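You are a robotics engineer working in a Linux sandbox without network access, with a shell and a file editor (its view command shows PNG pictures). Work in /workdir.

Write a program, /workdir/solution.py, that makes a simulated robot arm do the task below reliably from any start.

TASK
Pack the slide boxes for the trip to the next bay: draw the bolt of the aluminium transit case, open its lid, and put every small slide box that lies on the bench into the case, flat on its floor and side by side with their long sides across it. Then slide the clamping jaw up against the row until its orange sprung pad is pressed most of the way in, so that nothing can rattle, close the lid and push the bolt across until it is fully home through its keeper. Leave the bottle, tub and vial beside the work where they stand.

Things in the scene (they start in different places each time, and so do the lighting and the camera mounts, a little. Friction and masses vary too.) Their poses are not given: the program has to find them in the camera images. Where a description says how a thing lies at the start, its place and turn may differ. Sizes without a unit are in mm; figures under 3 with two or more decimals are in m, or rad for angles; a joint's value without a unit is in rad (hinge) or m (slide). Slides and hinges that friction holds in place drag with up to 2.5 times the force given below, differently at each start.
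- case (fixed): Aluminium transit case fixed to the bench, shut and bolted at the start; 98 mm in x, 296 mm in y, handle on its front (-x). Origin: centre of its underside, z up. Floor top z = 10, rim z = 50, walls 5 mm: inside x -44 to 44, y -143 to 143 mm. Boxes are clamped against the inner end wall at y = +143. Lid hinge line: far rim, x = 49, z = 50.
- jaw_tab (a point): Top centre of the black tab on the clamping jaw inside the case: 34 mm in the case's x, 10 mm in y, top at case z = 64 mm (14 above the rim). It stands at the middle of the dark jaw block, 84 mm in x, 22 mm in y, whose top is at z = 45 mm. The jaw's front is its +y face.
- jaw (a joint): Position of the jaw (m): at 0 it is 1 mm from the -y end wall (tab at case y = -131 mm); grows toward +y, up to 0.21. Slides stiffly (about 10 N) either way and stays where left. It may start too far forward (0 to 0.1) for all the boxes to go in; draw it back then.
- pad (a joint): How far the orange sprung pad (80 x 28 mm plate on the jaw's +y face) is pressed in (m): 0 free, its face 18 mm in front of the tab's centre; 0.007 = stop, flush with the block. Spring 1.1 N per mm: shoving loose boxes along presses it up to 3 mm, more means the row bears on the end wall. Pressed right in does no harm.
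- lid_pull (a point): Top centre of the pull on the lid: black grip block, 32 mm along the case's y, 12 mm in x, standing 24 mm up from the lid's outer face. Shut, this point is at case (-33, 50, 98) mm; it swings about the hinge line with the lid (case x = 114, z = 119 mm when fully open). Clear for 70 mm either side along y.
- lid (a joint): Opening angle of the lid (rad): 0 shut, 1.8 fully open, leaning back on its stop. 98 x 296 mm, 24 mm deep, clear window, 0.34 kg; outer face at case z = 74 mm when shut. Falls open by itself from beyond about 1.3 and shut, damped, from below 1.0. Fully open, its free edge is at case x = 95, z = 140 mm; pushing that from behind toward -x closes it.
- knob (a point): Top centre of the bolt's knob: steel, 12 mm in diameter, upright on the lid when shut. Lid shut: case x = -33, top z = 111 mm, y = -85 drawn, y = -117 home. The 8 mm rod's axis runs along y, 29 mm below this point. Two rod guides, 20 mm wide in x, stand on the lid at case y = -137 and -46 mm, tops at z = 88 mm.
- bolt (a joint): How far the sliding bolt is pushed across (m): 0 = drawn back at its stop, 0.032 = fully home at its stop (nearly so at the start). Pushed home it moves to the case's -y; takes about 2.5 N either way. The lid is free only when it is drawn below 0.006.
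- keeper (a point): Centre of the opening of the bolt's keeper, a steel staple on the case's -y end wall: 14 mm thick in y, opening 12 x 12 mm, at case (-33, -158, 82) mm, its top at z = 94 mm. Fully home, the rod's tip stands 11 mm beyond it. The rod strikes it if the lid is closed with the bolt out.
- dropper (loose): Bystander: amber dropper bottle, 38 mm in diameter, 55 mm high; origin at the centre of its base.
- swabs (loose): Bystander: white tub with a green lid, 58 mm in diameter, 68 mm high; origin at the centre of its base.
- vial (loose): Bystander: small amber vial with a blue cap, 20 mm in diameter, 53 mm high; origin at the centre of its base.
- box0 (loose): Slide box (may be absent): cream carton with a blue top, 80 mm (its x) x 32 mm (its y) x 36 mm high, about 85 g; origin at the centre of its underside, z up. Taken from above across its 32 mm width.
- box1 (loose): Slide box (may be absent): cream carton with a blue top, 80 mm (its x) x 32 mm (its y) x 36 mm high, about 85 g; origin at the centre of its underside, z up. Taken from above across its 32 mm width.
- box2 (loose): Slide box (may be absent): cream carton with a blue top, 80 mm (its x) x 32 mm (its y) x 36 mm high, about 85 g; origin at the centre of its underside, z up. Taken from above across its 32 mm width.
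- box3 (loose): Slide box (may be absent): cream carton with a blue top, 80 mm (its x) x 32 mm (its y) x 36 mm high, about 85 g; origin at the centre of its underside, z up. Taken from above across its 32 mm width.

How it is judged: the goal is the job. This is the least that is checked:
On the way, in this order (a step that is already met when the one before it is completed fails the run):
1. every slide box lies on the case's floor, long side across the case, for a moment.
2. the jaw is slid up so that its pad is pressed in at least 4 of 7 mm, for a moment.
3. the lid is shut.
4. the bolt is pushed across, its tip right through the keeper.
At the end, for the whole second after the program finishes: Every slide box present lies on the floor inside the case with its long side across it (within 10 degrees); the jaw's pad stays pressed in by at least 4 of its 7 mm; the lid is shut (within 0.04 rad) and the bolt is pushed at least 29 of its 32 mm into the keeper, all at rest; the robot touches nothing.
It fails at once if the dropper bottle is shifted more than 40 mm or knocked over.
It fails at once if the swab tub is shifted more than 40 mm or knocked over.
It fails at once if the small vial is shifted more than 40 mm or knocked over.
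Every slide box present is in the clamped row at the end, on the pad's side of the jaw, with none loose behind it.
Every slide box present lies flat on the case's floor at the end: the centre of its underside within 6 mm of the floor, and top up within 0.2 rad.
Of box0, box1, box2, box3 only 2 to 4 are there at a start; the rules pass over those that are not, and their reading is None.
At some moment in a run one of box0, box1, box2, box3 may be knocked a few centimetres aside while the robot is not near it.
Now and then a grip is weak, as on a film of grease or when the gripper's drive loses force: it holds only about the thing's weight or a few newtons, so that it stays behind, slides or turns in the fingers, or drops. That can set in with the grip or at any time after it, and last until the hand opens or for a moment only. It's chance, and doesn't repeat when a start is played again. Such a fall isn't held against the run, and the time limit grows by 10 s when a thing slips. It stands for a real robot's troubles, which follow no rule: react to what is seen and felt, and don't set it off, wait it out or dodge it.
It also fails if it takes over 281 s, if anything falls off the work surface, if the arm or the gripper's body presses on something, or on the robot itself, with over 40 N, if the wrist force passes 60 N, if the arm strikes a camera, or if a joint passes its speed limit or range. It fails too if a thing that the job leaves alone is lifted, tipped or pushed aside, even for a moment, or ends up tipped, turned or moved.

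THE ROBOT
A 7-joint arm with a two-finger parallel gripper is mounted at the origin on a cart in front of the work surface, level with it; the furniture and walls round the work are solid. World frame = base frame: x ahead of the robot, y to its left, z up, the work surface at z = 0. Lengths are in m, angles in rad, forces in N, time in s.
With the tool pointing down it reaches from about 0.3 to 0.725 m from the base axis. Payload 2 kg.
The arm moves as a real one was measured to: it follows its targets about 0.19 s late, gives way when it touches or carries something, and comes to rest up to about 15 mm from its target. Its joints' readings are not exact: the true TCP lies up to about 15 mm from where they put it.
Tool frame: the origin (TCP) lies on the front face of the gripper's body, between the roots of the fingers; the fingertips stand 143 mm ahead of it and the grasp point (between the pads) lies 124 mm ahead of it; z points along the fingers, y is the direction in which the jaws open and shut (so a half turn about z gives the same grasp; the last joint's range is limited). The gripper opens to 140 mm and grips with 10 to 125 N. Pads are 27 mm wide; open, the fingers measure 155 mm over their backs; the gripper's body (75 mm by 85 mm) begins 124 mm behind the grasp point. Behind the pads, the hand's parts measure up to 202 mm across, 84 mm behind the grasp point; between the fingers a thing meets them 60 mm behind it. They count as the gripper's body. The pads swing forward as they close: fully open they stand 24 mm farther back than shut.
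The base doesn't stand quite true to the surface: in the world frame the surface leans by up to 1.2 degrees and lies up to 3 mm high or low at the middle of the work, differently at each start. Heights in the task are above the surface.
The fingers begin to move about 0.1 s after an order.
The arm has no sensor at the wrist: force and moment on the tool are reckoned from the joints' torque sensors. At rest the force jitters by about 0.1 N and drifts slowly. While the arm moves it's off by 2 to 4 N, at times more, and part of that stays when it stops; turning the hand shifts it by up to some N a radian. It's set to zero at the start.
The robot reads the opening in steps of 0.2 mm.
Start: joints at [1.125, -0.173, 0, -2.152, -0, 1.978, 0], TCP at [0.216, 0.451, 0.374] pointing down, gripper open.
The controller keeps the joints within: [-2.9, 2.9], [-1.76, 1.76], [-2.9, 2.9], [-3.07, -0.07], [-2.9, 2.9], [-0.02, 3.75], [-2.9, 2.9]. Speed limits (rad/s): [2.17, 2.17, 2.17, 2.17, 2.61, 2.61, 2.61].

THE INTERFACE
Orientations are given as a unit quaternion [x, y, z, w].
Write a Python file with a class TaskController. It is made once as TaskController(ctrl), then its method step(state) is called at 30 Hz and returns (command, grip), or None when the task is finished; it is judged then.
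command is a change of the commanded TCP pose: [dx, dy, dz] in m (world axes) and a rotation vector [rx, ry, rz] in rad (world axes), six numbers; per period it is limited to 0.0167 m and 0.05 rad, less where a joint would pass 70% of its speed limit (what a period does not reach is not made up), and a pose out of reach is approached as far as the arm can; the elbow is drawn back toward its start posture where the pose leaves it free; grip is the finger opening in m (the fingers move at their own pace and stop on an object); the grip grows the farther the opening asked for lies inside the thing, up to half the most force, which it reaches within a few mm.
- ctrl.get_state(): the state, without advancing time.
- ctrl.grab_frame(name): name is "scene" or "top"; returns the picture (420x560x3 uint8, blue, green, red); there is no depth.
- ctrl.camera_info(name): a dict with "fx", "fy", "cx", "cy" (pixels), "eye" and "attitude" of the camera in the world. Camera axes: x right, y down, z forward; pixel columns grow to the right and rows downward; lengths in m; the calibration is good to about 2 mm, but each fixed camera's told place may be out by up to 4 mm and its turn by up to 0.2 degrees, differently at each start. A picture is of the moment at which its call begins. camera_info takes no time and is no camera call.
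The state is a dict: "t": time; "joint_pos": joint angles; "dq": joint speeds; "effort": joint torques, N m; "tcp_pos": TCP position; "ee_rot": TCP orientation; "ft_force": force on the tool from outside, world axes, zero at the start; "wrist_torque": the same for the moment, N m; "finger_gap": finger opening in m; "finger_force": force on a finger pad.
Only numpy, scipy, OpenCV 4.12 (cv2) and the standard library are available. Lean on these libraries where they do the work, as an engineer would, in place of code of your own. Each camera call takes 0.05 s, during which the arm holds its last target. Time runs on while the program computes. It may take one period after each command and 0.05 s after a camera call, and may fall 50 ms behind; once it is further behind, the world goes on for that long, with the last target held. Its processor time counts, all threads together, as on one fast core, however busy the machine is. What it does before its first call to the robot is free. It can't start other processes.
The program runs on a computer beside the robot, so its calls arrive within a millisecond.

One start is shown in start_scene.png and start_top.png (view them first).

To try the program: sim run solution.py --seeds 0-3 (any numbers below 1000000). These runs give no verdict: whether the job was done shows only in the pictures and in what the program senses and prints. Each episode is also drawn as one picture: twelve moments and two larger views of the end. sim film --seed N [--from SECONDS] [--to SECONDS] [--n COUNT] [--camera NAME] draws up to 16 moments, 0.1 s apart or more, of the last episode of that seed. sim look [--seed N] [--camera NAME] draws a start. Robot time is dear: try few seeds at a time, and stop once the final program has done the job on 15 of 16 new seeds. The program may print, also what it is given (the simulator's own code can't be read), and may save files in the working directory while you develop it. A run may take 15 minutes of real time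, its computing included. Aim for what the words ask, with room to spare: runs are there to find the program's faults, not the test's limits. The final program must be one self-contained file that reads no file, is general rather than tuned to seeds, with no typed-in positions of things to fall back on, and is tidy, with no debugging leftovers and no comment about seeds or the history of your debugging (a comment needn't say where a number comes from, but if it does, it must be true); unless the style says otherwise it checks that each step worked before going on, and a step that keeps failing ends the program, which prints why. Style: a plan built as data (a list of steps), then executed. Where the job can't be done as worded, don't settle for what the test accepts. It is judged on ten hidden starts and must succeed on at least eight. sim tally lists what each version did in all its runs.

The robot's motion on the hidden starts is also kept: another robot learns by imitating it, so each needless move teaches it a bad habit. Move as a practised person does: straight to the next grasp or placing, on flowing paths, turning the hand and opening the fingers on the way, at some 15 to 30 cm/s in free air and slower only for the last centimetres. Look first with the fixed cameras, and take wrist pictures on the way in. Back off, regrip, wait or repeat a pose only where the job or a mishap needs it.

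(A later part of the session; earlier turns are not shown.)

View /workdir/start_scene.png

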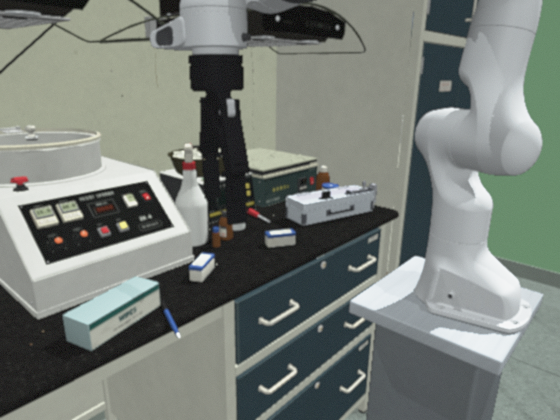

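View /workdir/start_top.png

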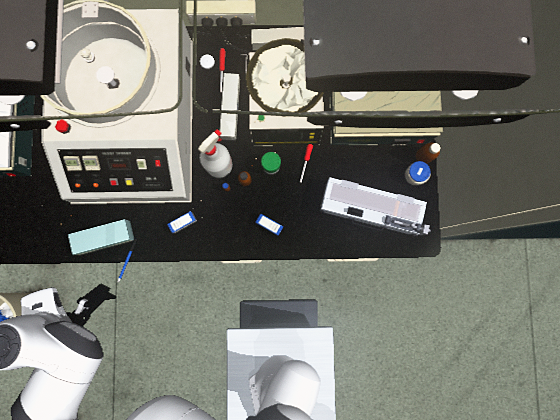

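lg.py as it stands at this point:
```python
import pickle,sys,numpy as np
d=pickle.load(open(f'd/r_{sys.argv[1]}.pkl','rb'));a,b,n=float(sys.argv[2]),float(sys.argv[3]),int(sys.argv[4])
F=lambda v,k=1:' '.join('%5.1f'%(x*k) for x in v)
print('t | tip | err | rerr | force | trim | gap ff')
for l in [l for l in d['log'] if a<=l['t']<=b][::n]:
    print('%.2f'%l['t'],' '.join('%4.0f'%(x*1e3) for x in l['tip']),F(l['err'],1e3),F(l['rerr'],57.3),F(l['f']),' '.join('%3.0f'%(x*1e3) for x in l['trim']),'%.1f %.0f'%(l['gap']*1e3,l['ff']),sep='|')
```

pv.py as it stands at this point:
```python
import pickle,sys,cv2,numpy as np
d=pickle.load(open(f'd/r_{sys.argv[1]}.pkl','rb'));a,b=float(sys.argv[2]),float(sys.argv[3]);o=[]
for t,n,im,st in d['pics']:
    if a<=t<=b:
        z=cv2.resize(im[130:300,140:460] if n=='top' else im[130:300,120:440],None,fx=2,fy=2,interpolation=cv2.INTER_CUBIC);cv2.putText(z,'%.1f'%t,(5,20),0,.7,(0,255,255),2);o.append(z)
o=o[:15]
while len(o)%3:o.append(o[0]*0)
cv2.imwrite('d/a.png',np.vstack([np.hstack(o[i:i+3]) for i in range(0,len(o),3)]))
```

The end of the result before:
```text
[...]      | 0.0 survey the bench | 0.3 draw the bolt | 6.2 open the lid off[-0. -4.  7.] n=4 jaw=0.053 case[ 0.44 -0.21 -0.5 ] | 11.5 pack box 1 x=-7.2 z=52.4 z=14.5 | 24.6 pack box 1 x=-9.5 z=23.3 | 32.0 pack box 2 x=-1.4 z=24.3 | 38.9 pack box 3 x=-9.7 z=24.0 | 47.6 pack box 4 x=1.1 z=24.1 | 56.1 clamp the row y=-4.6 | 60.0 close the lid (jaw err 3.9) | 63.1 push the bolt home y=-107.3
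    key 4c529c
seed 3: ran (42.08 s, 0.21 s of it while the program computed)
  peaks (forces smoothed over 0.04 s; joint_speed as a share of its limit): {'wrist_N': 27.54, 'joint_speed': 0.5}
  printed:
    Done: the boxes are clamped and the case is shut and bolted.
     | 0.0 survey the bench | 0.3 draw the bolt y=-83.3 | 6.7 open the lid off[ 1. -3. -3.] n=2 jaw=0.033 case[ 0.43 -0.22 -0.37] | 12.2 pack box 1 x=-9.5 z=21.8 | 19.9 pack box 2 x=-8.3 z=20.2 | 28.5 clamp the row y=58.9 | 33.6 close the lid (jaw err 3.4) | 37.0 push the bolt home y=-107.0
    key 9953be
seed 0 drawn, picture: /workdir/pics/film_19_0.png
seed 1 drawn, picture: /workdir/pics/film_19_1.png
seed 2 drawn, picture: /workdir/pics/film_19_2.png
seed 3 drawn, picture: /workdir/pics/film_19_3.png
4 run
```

View /workdir/pics/film_19_2.png

```bash
cd /workdir; python3 lg.py 4c529c 15.4 18.6 3; python3 lg.py 4c529c 58.6 60.2 3;python3 lg.py 4c529c 64.2 65.6 3; python3 pv.py 4c529c 11 70
```

View /workdir/d/a.png

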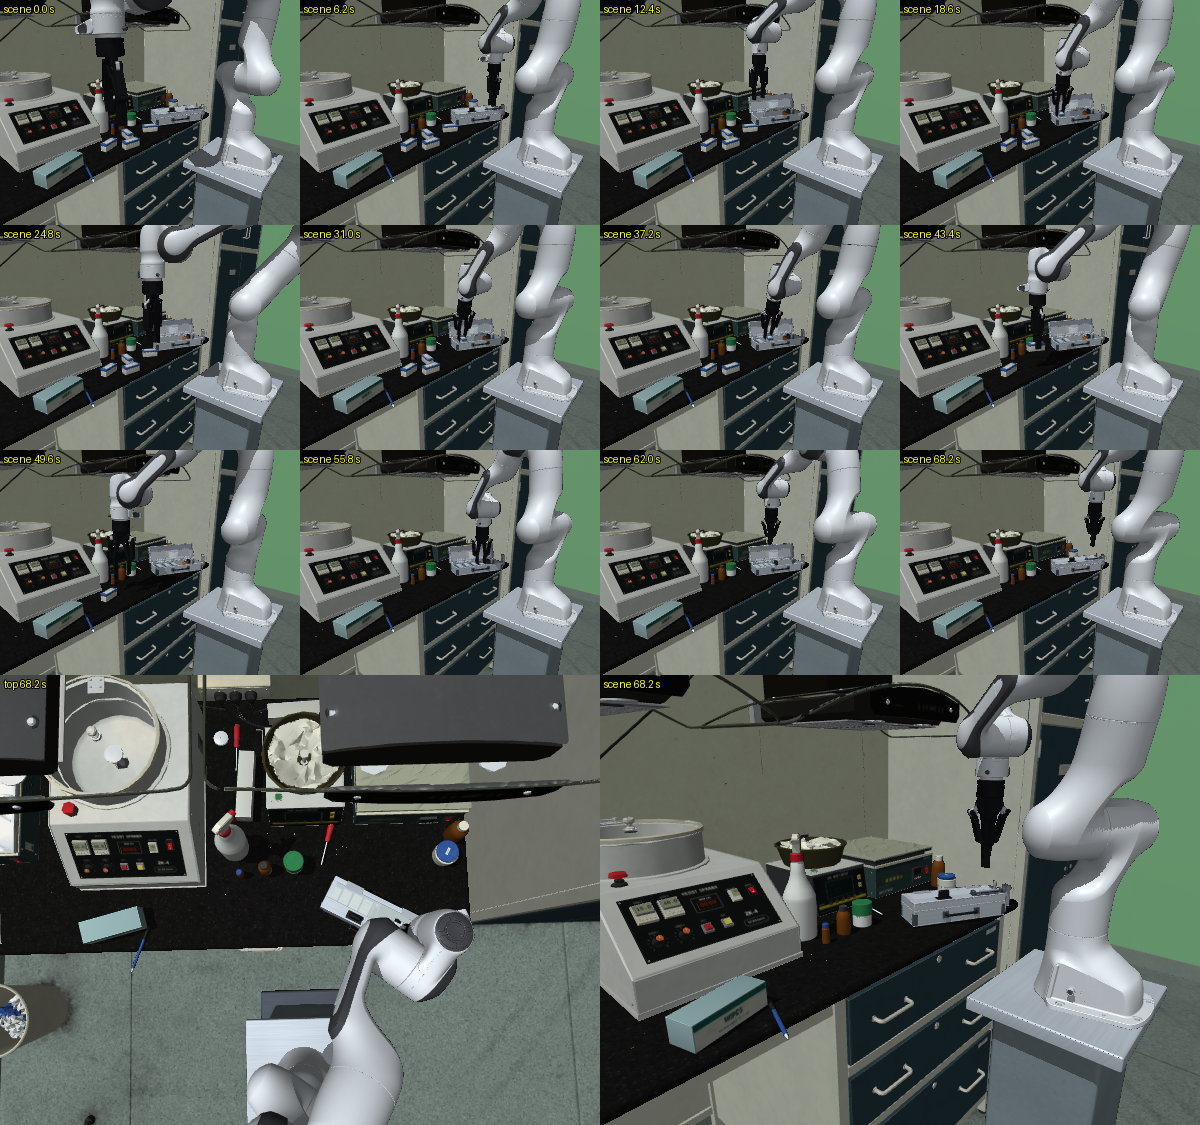

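```text
t | tip | err | rerr | force | trim | gap ff
15.40| -83  200  102|  3.3  -0.0   4.0| -0.2  -0.8   0.2|  1.0   0.7   0.9| -1  -0  -0|28.7 63
15.50| -79  195  101|  0.8   1.4  -0.0| -0.3  -0.3   0.7| -1.3   1.3   1.0| -1  -0  -0|28.7 63
15.60| -71  187   99|  1.5   0.6  -2.7| -0.4  -0.2   0.8| -1.5   0.0   0.1| -1  -1  -0|28.7 63
15.70| -61  178   99|  4.2  -1.3  -4.0| -0.4  -0.2   0.5|  0.8  -1.9  -0.7| -1  -1   0|28.7 63
15.80| -53  170  100|  5.8  -2.1  -3.7| -0.3  -0.1   0.3| -1.1  -1.1  -1.8| -1  -0   0|28.7 63
15.90| -46  163  102|  5.2  -1.1  -2.5| -0.2  -0.1   0.2| -1.6   0.4  -0.3| -2  -0   1|28.7 63
16.00| -41  158  103|  3.6   0.5  -1.4| -0.1  -0.2   0.5| -1.1  -1.8   1.5| -2  -0   1|28.7 63
16.10| -35  152  104|  1.8   2.5  -1.0|  0.2  -0.1   0.6| -2.0  -0.7   0.4| -2  -0   1|28.7 63
16.20| -29  145  105|  0.9   3.1  -1.2|  0.4   0.0   0.4|  0.5  -0.9  -0.4| -3  -1   1|28.7 63
16.30| -22  137  105|  0.9   2.0  -1.6|  0.4   0.1   0.1|  0.6  -1.4  -1.4| -3  -1   1|28.7 63
16.40| -15  129  106|  0.6   1.3  -2.0|  0.4   0.2   0.0|  0.2  -1.8  -2.3| -3  -1   1|28.7 63
16.50| -10  122  105| -1.1   1.2  -2.0|  0.4   0.4   0.1|  1.0  -0.4  -1.2| -3  -1   2|28.7 63
16.60|  -8  117  104| -3.3   0.6  -1.2|  0.2   0.4   0.2| -1.9  -1.0  -0.2| -2  -1   2|28.7 63
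16.70|  -6  112   99| -4.5  -0.7  -0.3| -0.0   0.2   0.2| -0.8  -1.6  -0.3| -2  -1   2|28.7 63
16.80|  -4  110   92| -4.5  -1.8  -0.4| -0.2   0.2   0.0| -1.0  -2.9  -1.3| -1  -1   2|28.7 63
16.90|  -4  110   82| -4.2  -1.9  -1.6| -0.1   0.2  -0.2| -1.0  -3.8  -0.1| -1  -1   2|28.7 63
17.00|  -3  111   72| -3.9  -1.2  -2.9|  0.1   0.4  -0.2| -0.0  -3.1  -2.4| -0  -1   2|28.7 63
17.10|  -3  111   64| -3.2  -0.7  -3.4|  0.0   0.5  -0.1| -0.7  -2.2  -2.3|  0  -1   3|28.7 63
17.20|  -3  112   60| -1.8  -0.4  -2.7| -0.1   0.4  -0.0| -1.0  -2.7  -2.9|  1  -0   4|28.7 63
17.30|  -3  112   59|  0.4   0.2  -1.2| -0.0   0.2   0.1| -0.9  -2.5  -2.2|  1  -0   4|28.7 63
17.40|  -5  112   59|  2.0  -0.2  -1.3| -0.0   0.2   0.0| -0.8  -2.5  -2.5|  0  -0   4|28.7 63
17.50|  -7  112   59|  3.5  -0.4  -1.1|  0.0   0.1   0.0|  2.1  -2.5  -3.5| -0  -0   4|28.7 63
17.60|  -8  112   61| -0.6   0.1   1.1|  0.1  -0.3   0.1|  3.4  -2.8  -2.9|  0  -0   4|28.7 63
17.70|  -8  112   63| -0.5   0.4   2.7|  0.1  -0.5   0.1|  0.1  -2.4  -3.1|  0  -0   4|28.7 63
17.80|  -8  112   62| -0.8  -0.2   2.1|  0.1  -0.5   0.1|  1.1  -2.2  -2.0|  0  -0   3|28.7 63
17.90|  -8  111   61| -0.7  -1.4   2.1| -0.3  -0.4   0.2|  1.2  -1.7  -1.6|  1  -0   3|28.7 63
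18.00|  -7  108   59| -0.7  -3.7   2.4| -1.0  -0.5   0.7|  2.2  -1.1  -0.6|  1   0   2|28.7 63
18.10|  -6  107   55| -0.6  -5.4   2.8| -1.4  -0.5   0.9|  2.3  -1.5   0.9|  1   1   2|28.7 63
18.20|  -5  106   51| -0.3  -6.3  -1.8| -1.4   0.6   0.7|  2.8  -1.1   2.6|  0   1   0|28.7 63
18.30|  -4  107   45|  1.2  -5.1  -7.6| -0.8   3.3   0.2|  1.1  -1.0  -0.0| -0   2   2|28.7 63
18.40|  -0  111   43|  4.9  -1.1  -9.6| -0.0   2.5  -0.0| -0.4  -1.4  -0.1| -1   3   4|28.7 63
18.50|  -1  115   45|  3.9   3.2  -9.0|  0.5   0.9   0.3| -1.8  -0.8  -1.6| -2   3   6|28.7 63
18.60|  -5  117   52|  0.1   5.0  -5.6|  0.4   0.2   0.8| -2.5  -0.7  -2.8| -2   2   7|28.7 63
t | tip | err | rerr | force | trim | gap ff
58.61|   1  -49   49|  1.0 -12.7  -1.1| -0.4   0.1   0.1| -2.2 -15.8   1.9|  1  14   6|-0.0 7
58.71|   1  -40   49|  1.0 -12.6  -1.1| -0.4   0.1   0.0| -2.3 -16.8   1.5|  1  15   6|-0.0 7
58.81|   1  -31   49|  1.0 -12.7  -1.1| -0.4   0.1  -0.0| -3.2 -16.9   1.0|  1  17   6|-0.0 7
58.91|   1  -23   49|  1.0 -11.5  -1.1| -0.3   0.1   0.0| -3.0 -16.4   1.1|  1  19   7|-0.0 7
59.01|   1  -16   49|  1.0  -9.4  -1.1| -0.3   0.1   0.0| -1.9 -15.6  -0.1|  0  21   7|-0.0 7
59.11|   1  -11   49|  1.0  -7.5  -1.1| -0.3   0.1   0.1| -1.8 -15.3  -0.4|  0  23   7|-0.0 7
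59.21|   1   -9   49|  0.9  -7.8  -1.1| -0.3   0.1  -0.0| -2.1 -16.7  -0.7|  0  25   7|-0.0 8
59.31|   1   -9   49|  0.9 -10.1  -1.1| -0.3   0.1  -0.1| -2.3 -17.5  -0.1| -0  27   8|-0.0 8
59.41|   1   -8   49|  0.9 -11.4  -1.2| -0.3   0.1  -0.1| -1.3 -19.4  -0.5| -0  29   8|-0.0 9
59.51|   1   -6   49|  0.8 -11.9  -1.1| -0.4   0.1  -0.1| -0.8 -21.9  -1.3| -1  32   8|-0.0 10
59.61|   1   -5   49|  0.9 -13.9  -1.1| -0.7   0.1  -0.0|  0.1 -24.8  -1.1| -1  35   8|-0.0 11
59.71|   1   -5   49|  0.8 -16.2  -1.1| -0.8   0.1  -0.1| -0.4 -27.0  -0.8| -1  38   9|-0.0 12
59.81|   1   -5   49|  0.8 -18.5  -1.2| -0.9   0.1  -0.1|  0.1 -29.6  -0.9| -1  42   9|-0.0 14
59.91|   1   -4   49|  0.8   0.1  -1.2| -1.0   0.0  -0.1|  0.2 -32.8  -0.9|  2   4   5|-0.0 15
60.01|   1   -6   49|  0.9  -1.1  -1.1| -1.2   0.0   0.0| -1.1 -17.2   0.2|  1   4   5|-0.0 8
60.11|   1   -7   49|  0.8  -2.3  -1.5| -0.6   0.1  -0.0| -1.7  -1.8  -1.1|  1   4   5|-0.0 0
t | tip | err | rerr | force | trim | gap ff
64.21| -35  -58   95| -2.2   1.3  -0.5|  0.2   0.1  -0.1| -0.8  -2.1   1.0| -0   1   6|-0.0 0
64.31| -35  -59   95| -2.3   1.3  -0.5|  0.2   0.1  -0.1| -0.7  -1.5   0.5|  0   1   6|-0.0 0
64.41| -35  -62   96| -2.5   1.0  -0.4|  0.2   0.1   0.0| -0.2  -1.7   0.1|  1   1   6|-0.0 0
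64.51| -36  -67   96| -2.8   0.8  -0.2|  0.1   0.1   0.1|  1.4  -1.7  -0.3|  1   1   6|-0.0 0
64.61| -36  -72   96| -2.7   1.2   0.4|  0.1   0.0   0.1|  0.0  -1.3  -0.5|  1   1   6|-0.0 0
64.71| -36  -78   97| -2.6   3.0   0.6|  0.0  -0.0   0.2|  0.3   1.4  -0.1|  2   0   6|-0.0 1
64.81| -36  -82   97| -2.5   5.3   0.7|  0.1  -0.0   0.3|  0.3   1.3   0.6|  2  -0   6|-0.0 2
64.91| -35  -89   97| -2.5   5.7   0.7|  0.1  -0.0   0.3|  0.1   1.4   0.7|  2  -1   6|-0.0 2
65.01| -35  -97   97| -2.5   4.0   0.7|  0.1  -0.0   0.2| -0.3   1.1   0.1|  3  -2   6|-0.0 2
65.11| -35 -105   97| -2.5   1.9   0.6|  0.1  -0.1   0.0| -0.6   1.6   0.3|  3  -2   6|-0.0 2
65.21| -35 -106   97| -2.3   4.8   0.6|  0.3  -0.1   0.1| -3.4   7.2   3.5|  4  -3   6|-0.0 4
65.31| -35 -107   97| -2.2   8.5   0.7|  0.3  -0.1   0.2| -3.5   7.8   3.1|  4  -4   5|-0.0 4
65.41| -35 -107   97| -2.3  11.6   0.7|  0.3  -0.1   0.3| -3.0  11.8   2.7|  5  -7   5|-0.0 6
65.51| -35 -107   97| -2.2  14.9   0.8|  0.4  -0.0   0.4| -3.4  14.0   3.1|  5  -9   5|-0.0 7
```

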